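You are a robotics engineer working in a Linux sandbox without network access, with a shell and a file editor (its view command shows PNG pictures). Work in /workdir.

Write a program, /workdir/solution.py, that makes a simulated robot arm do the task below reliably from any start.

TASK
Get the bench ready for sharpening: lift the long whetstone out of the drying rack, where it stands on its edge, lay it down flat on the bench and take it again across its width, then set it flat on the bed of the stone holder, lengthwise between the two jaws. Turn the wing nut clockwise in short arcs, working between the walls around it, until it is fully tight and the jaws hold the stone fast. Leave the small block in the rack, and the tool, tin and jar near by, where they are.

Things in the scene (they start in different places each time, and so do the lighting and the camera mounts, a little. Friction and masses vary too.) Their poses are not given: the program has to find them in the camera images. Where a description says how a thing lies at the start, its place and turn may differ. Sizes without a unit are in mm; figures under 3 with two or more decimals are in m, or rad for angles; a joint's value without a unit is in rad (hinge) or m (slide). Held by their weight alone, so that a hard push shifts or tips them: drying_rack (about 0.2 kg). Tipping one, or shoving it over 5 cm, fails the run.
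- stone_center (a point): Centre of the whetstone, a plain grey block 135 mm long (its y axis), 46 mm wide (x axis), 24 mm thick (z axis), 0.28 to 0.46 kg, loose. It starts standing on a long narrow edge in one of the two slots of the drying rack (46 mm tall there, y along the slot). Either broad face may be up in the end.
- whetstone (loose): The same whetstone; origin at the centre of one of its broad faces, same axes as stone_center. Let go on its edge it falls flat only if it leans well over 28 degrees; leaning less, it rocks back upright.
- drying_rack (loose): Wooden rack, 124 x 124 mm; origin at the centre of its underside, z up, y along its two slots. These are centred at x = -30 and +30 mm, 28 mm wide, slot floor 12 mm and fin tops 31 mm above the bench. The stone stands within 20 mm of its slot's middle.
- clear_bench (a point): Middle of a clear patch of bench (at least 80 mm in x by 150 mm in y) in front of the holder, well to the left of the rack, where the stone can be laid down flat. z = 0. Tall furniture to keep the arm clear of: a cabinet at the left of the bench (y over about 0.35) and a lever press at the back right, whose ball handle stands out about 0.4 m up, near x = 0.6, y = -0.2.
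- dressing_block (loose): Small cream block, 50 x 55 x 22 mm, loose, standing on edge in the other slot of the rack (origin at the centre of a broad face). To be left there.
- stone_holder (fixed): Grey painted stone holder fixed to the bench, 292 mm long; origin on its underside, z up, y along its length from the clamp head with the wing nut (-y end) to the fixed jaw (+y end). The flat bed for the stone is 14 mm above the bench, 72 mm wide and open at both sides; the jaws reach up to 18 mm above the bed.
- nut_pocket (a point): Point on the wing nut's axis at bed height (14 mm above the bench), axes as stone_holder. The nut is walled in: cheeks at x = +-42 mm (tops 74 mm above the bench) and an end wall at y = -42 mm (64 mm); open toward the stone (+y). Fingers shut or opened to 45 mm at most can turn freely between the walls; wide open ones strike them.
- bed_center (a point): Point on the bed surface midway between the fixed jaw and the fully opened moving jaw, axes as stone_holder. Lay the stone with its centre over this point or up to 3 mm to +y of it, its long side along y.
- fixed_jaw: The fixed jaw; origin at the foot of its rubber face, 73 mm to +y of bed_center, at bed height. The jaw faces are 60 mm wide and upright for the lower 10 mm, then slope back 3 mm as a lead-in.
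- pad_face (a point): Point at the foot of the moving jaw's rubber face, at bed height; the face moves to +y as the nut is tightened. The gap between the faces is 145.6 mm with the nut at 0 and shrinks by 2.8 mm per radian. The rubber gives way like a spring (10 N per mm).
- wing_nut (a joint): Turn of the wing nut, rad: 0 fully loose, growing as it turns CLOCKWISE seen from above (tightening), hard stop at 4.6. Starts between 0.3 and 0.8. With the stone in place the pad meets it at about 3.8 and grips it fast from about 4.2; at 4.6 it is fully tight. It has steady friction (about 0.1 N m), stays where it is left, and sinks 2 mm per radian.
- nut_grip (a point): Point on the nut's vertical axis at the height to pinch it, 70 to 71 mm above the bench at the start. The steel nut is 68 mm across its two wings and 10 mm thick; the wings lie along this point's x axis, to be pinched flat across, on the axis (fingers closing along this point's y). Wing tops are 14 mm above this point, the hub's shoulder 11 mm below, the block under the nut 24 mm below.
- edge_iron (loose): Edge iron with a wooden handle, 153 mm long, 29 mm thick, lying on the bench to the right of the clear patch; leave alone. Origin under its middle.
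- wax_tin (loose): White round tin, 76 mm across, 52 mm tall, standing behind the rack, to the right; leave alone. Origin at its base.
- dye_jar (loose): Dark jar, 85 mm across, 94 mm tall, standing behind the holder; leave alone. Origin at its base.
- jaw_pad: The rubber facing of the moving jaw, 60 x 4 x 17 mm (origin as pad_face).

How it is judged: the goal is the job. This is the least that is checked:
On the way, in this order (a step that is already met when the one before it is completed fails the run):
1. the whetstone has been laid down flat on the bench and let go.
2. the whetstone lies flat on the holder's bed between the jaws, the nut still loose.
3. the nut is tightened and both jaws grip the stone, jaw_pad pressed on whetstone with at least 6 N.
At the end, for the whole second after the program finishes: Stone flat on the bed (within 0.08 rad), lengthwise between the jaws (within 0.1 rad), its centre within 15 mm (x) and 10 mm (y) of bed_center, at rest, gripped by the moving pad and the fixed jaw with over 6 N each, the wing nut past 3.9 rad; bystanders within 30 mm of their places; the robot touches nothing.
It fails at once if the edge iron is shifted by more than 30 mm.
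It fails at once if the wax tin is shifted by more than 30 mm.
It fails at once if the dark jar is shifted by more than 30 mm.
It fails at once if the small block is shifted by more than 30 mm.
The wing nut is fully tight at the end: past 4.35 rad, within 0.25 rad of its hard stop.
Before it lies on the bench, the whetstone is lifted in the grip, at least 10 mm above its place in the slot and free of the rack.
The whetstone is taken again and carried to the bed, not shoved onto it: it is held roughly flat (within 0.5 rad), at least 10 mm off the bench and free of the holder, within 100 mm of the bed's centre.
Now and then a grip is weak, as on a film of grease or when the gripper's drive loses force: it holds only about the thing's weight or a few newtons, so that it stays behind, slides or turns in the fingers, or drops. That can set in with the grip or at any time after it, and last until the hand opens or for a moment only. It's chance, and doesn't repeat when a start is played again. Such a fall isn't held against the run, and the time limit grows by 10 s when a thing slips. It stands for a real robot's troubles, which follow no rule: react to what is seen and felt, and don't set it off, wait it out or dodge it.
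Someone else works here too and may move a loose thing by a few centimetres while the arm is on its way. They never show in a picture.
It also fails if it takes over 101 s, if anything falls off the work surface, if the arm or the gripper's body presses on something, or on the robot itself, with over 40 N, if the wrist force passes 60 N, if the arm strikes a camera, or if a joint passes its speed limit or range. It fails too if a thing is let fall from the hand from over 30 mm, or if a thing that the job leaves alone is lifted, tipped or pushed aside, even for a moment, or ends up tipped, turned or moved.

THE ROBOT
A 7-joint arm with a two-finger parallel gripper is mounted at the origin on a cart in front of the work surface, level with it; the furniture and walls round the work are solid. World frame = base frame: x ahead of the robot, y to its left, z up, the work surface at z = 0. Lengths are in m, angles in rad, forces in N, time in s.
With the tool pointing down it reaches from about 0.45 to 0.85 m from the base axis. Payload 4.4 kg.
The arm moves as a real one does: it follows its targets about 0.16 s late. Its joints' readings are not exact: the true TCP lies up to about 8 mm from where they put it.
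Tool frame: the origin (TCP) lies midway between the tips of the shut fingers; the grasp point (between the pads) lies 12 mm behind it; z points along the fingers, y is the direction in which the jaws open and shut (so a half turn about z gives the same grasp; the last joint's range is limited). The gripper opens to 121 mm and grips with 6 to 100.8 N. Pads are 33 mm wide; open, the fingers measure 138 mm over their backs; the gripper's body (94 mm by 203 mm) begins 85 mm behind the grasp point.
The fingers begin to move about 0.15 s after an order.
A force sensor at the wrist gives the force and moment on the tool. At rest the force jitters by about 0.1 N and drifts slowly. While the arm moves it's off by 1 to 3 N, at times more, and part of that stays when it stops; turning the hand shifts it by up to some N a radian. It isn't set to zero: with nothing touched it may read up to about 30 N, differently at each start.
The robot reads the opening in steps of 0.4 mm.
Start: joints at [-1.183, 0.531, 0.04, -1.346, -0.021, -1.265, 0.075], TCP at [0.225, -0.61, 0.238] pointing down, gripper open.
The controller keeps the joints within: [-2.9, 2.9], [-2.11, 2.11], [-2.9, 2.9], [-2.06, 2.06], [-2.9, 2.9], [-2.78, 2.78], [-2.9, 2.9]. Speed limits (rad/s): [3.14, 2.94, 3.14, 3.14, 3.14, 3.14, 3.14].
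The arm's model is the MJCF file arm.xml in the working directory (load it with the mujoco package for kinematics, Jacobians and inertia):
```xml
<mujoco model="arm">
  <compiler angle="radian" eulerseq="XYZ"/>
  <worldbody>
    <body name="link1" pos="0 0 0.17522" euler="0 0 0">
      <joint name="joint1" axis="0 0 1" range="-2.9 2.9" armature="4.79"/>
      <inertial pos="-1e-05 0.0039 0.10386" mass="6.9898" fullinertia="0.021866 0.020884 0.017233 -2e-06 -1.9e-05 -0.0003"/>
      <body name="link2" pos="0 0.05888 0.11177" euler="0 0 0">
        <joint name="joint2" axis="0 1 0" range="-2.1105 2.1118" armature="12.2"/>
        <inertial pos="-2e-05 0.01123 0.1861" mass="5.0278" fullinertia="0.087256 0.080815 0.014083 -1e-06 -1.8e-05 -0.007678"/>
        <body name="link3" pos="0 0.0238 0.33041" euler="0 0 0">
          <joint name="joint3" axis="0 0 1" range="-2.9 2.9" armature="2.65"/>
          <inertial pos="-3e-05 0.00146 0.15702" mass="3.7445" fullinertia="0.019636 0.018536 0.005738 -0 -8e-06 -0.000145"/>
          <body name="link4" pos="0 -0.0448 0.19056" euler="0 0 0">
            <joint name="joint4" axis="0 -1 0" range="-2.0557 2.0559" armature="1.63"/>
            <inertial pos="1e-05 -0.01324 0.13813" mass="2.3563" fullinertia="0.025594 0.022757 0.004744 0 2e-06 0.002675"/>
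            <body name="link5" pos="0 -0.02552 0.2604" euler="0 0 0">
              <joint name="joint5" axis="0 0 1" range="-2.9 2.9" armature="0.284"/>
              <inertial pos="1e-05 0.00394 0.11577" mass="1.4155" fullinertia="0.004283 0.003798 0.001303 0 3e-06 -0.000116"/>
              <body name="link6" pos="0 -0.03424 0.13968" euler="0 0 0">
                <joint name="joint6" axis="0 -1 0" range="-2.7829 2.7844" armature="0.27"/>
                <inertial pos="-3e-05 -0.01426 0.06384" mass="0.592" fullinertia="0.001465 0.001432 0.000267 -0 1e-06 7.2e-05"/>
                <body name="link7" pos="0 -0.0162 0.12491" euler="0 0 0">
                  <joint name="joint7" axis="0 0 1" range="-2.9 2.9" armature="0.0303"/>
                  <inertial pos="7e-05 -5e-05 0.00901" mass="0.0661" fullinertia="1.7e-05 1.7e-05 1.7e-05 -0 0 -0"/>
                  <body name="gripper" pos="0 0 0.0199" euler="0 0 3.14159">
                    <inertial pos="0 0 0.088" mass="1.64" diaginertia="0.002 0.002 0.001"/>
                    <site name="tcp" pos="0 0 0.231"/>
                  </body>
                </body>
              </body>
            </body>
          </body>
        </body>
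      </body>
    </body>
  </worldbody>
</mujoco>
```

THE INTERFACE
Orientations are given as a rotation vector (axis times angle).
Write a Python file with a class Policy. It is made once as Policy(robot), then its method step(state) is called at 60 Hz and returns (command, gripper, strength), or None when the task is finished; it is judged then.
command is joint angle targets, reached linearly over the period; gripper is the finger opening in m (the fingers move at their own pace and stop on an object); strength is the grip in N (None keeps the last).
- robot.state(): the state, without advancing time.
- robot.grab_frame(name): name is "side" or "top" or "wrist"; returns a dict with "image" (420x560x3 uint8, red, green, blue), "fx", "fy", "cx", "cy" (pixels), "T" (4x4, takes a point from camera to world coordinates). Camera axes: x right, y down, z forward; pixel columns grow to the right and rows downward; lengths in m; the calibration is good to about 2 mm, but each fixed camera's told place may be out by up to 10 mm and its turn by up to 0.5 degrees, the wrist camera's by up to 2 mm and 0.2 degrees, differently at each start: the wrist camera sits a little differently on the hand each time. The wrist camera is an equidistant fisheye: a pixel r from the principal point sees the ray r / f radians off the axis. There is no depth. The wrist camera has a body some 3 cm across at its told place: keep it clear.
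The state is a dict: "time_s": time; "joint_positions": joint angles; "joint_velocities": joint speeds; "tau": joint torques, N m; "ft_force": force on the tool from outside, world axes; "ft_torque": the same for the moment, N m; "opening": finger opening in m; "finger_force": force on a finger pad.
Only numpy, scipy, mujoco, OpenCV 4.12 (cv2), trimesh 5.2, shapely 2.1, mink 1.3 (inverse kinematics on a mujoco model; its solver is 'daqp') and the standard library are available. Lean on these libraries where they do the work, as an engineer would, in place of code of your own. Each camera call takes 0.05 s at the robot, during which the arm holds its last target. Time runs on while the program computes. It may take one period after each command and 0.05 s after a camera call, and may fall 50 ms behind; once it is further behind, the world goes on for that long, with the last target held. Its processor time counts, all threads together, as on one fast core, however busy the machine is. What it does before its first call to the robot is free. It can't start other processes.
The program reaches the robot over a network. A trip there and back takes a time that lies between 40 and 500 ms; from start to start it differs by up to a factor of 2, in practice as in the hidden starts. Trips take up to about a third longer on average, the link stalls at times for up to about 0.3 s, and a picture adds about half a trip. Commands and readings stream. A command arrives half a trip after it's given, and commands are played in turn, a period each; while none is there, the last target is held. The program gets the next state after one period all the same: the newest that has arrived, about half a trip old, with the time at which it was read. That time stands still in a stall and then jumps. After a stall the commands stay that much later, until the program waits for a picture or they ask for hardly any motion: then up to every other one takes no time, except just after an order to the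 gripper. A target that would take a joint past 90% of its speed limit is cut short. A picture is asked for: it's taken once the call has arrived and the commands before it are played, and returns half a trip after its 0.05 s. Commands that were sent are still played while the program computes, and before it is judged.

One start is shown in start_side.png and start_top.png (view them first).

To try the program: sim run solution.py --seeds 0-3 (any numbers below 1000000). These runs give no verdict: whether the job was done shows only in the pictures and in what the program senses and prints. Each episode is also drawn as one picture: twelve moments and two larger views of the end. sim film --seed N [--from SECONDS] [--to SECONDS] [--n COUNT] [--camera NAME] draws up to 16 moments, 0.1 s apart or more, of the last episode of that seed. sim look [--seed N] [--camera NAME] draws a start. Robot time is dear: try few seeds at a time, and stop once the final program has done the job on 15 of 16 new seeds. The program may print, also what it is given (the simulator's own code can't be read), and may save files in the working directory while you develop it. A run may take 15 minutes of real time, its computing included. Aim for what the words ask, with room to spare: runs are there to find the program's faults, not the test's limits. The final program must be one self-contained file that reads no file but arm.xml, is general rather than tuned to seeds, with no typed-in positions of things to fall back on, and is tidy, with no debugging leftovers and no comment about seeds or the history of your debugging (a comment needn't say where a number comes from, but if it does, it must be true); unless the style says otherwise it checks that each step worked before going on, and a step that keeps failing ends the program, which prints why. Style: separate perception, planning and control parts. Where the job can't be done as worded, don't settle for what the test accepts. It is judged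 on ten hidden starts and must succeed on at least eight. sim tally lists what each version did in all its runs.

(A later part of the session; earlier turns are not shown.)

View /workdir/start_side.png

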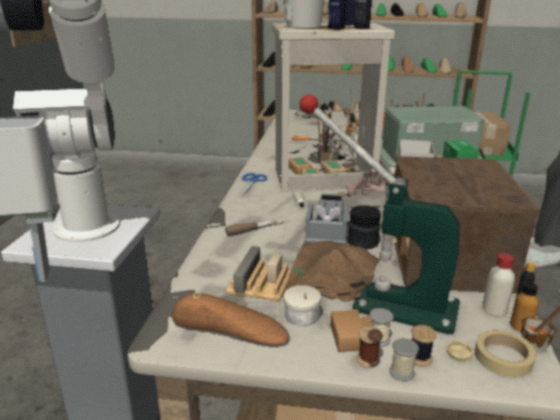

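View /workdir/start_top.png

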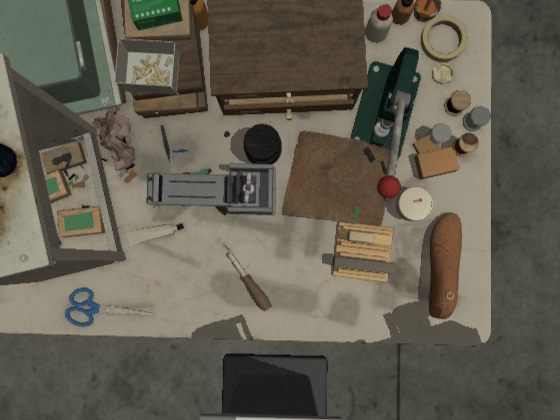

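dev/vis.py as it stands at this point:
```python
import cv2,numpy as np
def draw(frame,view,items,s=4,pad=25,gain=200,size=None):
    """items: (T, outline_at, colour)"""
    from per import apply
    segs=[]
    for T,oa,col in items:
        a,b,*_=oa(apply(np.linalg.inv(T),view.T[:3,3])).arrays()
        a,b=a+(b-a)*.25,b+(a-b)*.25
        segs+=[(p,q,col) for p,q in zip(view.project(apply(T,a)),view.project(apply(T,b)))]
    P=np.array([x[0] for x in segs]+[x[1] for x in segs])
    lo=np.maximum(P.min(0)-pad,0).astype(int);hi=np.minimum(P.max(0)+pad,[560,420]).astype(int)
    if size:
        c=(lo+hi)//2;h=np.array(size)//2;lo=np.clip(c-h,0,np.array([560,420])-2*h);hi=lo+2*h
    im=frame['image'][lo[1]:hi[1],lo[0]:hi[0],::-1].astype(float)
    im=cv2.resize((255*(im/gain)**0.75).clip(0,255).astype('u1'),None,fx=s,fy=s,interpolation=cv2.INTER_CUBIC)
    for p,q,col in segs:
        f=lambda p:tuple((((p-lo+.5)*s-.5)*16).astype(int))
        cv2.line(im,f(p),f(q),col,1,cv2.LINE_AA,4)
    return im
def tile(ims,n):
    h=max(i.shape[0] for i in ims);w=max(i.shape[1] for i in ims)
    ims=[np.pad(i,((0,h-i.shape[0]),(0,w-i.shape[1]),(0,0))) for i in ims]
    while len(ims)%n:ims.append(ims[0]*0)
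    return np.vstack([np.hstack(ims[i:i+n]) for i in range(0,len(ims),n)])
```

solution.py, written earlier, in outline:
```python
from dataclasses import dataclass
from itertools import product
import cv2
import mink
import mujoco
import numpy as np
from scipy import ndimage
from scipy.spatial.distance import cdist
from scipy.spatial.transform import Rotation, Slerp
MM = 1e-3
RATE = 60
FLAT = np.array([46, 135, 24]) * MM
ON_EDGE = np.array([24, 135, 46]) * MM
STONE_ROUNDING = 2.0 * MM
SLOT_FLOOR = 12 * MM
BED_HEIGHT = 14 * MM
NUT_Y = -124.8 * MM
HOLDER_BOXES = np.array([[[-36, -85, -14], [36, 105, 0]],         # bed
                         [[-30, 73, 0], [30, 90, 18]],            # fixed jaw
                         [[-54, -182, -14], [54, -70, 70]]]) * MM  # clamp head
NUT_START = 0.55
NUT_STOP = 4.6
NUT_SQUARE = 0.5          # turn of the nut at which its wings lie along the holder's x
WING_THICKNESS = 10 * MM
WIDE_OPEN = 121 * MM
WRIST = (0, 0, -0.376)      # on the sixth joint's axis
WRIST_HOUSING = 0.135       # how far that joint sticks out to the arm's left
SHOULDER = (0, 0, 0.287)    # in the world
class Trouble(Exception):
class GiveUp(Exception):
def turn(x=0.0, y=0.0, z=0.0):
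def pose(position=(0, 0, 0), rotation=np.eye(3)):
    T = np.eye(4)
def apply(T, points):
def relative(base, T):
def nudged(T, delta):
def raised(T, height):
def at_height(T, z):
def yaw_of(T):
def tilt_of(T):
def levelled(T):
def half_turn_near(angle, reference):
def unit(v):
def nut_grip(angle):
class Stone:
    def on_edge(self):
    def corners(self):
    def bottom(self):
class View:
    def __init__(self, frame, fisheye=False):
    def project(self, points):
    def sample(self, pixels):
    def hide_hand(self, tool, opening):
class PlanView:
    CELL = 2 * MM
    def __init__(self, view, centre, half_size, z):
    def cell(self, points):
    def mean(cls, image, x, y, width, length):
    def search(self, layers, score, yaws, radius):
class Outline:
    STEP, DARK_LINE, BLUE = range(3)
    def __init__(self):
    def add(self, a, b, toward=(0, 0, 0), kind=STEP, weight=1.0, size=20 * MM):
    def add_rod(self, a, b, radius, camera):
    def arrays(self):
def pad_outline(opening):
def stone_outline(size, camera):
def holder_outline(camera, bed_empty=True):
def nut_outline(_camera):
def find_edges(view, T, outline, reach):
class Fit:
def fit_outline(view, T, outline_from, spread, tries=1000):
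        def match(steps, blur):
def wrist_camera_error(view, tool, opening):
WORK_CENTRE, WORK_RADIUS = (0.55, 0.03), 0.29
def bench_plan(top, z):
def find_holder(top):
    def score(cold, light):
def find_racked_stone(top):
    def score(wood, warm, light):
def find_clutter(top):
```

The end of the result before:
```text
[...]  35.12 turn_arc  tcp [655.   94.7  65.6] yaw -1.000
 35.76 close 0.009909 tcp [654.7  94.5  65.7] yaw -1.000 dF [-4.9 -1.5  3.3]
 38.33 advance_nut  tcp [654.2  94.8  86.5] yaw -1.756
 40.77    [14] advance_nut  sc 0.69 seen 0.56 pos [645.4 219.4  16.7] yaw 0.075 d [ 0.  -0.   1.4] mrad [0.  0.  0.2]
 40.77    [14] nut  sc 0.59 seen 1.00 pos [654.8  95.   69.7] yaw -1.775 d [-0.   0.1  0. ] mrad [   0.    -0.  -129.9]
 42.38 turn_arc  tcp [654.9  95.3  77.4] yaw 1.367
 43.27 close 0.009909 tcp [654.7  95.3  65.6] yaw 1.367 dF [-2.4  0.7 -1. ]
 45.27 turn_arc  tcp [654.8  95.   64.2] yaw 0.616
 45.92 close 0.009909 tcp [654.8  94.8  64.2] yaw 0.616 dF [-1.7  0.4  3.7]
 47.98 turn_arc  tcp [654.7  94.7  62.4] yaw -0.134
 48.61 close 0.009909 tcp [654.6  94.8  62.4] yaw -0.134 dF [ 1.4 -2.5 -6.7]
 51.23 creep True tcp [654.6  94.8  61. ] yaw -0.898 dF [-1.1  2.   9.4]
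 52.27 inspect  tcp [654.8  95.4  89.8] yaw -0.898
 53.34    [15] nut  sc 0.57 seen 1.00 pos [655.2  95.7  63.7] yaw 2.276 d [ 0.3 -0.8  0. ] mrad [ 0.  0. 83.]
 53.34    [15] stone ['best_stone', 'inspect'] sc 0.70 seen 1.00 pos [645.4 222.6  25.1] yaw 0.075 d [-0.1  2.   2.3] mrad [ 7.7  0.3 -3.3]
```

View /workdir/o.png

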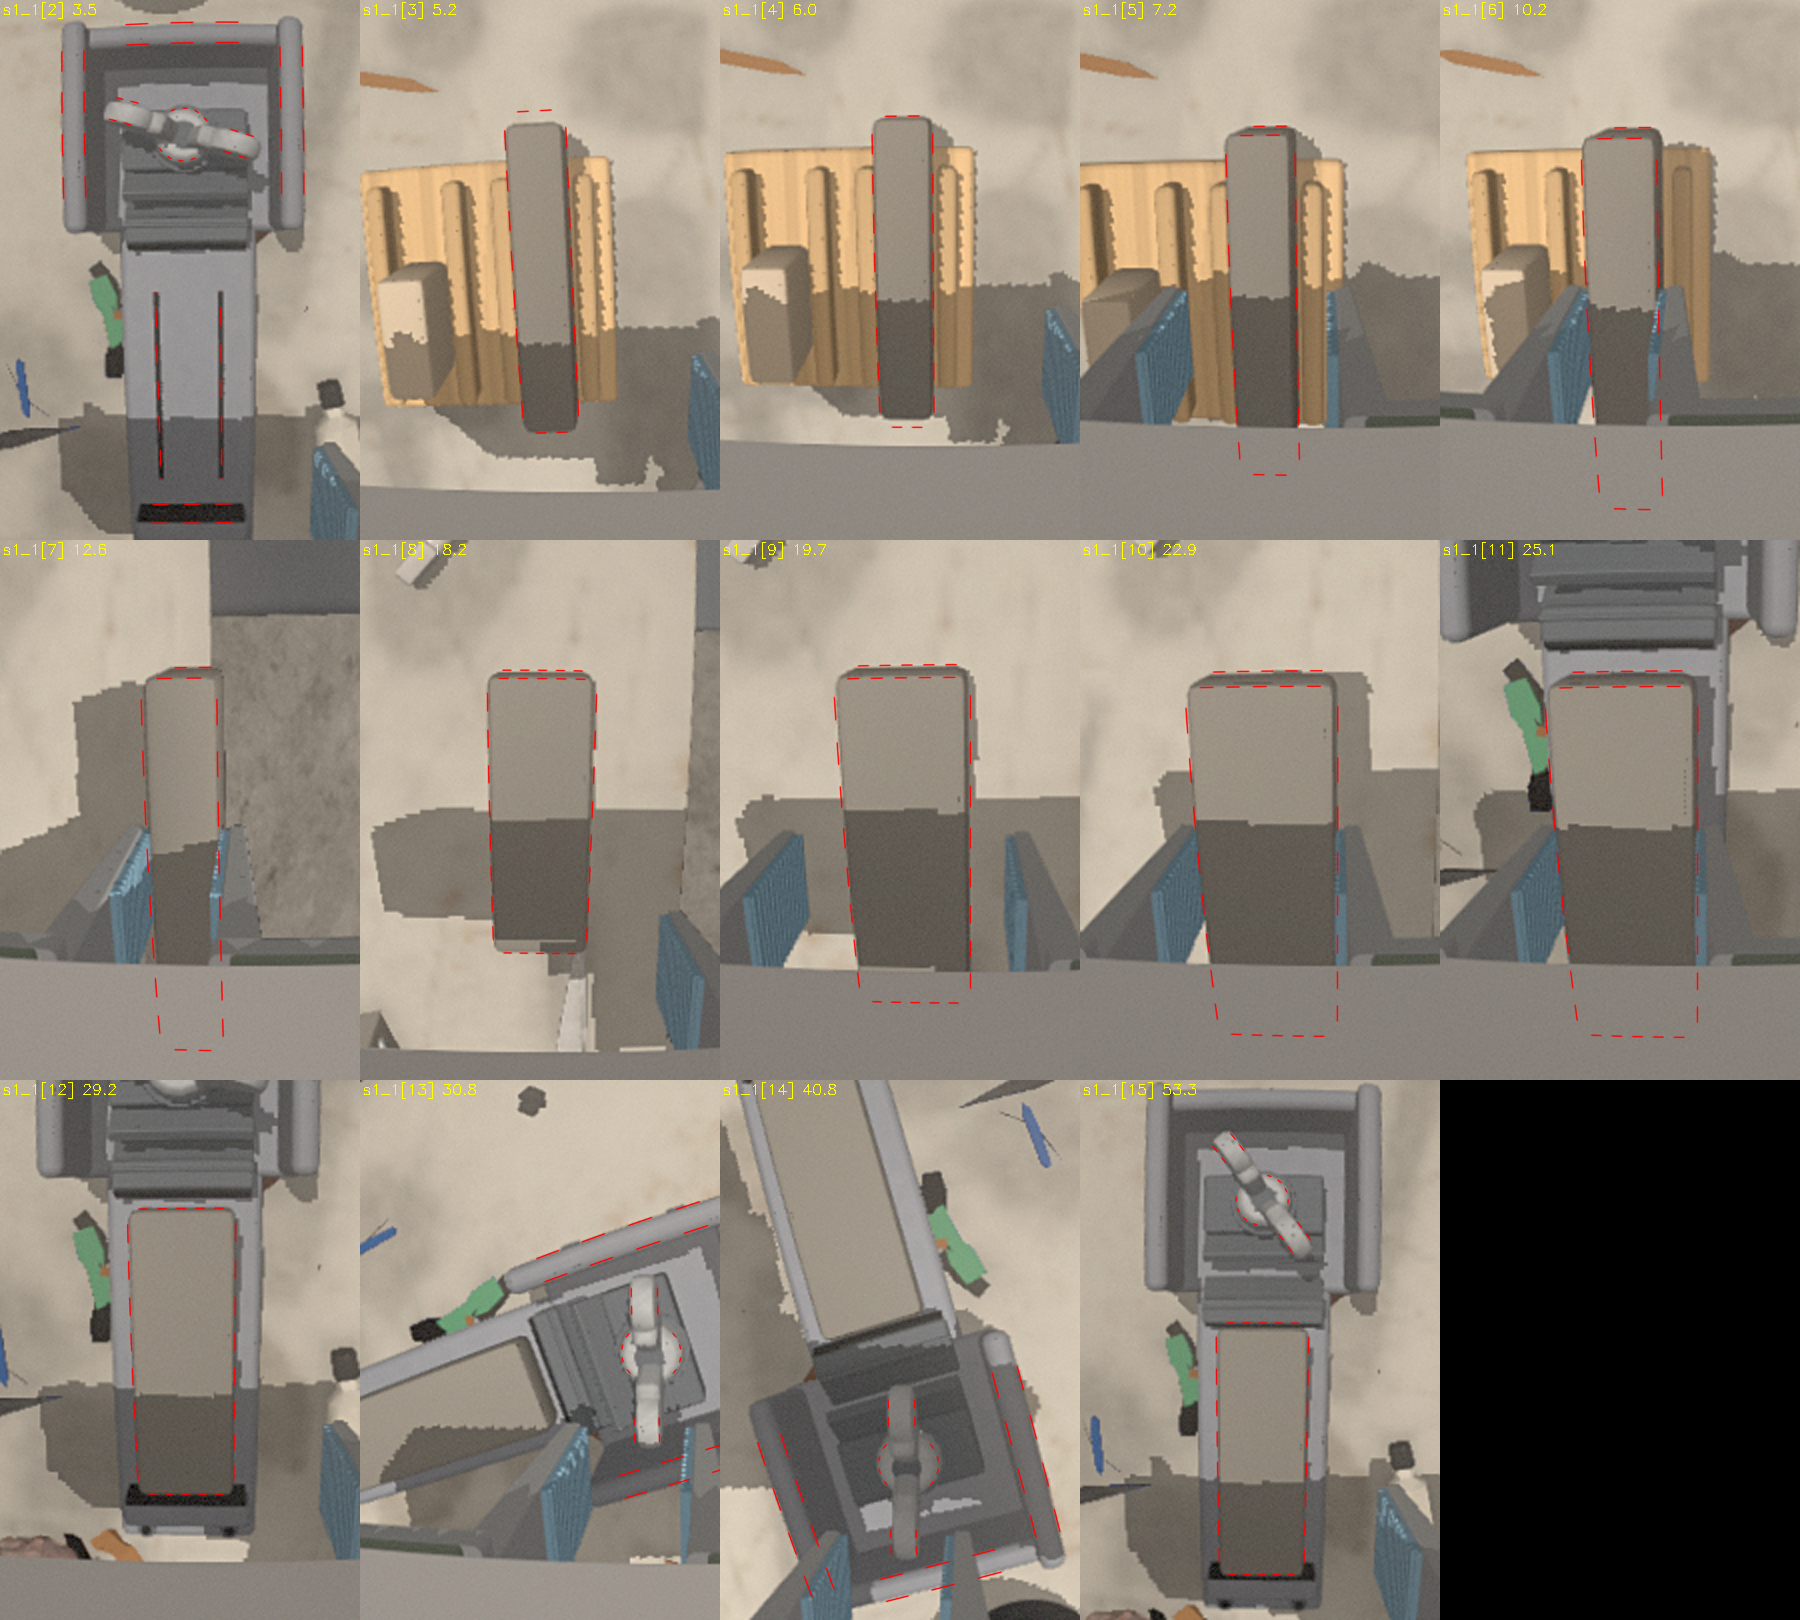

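```bash
cd /workdir; cat > dev/lib.py <<'E'
import pickle,sys;sys.path[:0]=['/workdir','/workdir/dev']
from solution import *;from vis import tile,draw
np.set_printoptions(precision=2,suppress=True,linewidth=170)
def load(n):return pickle.load(open(f'/workdir/data/{n}.pkl','rb'))
def view_of(f):
    v=View(f,f['fisheye'])
    if 'Tc' in f:v.T=f['Tc'].copy();v.hide_hand(f['tool'],f['opening'])
    return v
def bestfit(L,i,who='fit_stone'):
    return max((x for x in L['fits'] if x['idx']==i and who in x['by']),key=lambda x:x['score'])
E
cat > dev/l.py <<'E'
from lib import *
L=load('s1_1');ims=[]
for i,size,z in((3,ON_EDGE,.032),(4,ON_EDGE,.032),(8,FLAT,.009),(12,FLAT,.023)):
    f=L['frames'][i];v=view_of(f);T=levelled(bestfit(L,i)['T'])
    T=fit_stone(v,Stone(at_height(T,z),size),(3,4,0,0,0,.02))[0].T
    O=stone_outline(size,relative(T,v.T)[:3,3]);a,b,tw,k,w=O.arrays();place,st,J,_=find_edges(v,T,O,3)
    print(i,T[:3,3]*1e3)
    for sel,n in((np.abs(a[:,0]-b[:,0])>1e-4,'end'),(np.abs(a[:,0]-b[:,0])<1e-4,'side')):
        ax=1 if n=='end' else 0
        print(n,(place[:,0]/J[:,ax]*np.sign(a[:,ax])*1e3)[sel])
    for y in(-1,1):
        c=v.project(apply(T,(0,y*.0675,size[2]/2))).astype(int);s=9
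        lo=c-[32,16];im=f['image'][lo[1]:lo[1]+32,lo[0]:lo[0]+64,::-1].astype(float);im=cv2.resize((255*(im/200)**.75).clip(0,255).astype('u1'),None,fx=s,fy=s,interpolation=cv2.INTER_NEAREST)
        for p,q in zip(v.project(apply(T,a)),v.project(apply(T,b))):
            g=lambda p:tuple((((p-lo+.5)*s-.5)*16).astype(int));cv2.line(im,g(p*.75+q*.25),g(q*.75+p*.25),(0,0,255),1,cv2.LINE_AA,4)
        ims.append(im)
cv2.imwrite('o.png',tile(ims,2))
E
python dev/l.py
```

View /workdir/o.png

```text
3 [462.85 -71.52  32.  ]
end [-0.17 -0.21 -0.17 -0.27]
side [0.54 0.54 0.58 0.56 0.58 0.57 0.58 0.31 0.78 0.52 0.51 0.59 0.68 0.54 0.41 0.52]
4 [463.04 -71.72  32.  ]
Traceback (most recent call last):
  File "/workdir/dev/l.py", line 10, in <module>
    print(n,(place[:,0]/J[:,ax]*np.sign(a[:,ax])*1e3)[sel])
             ~~~~~~~~~~~~~~~~~~^~~~~~~~~~~~~~~~~
ValueError: operands could not be broadcast together with shapes (18,) (20,)
```

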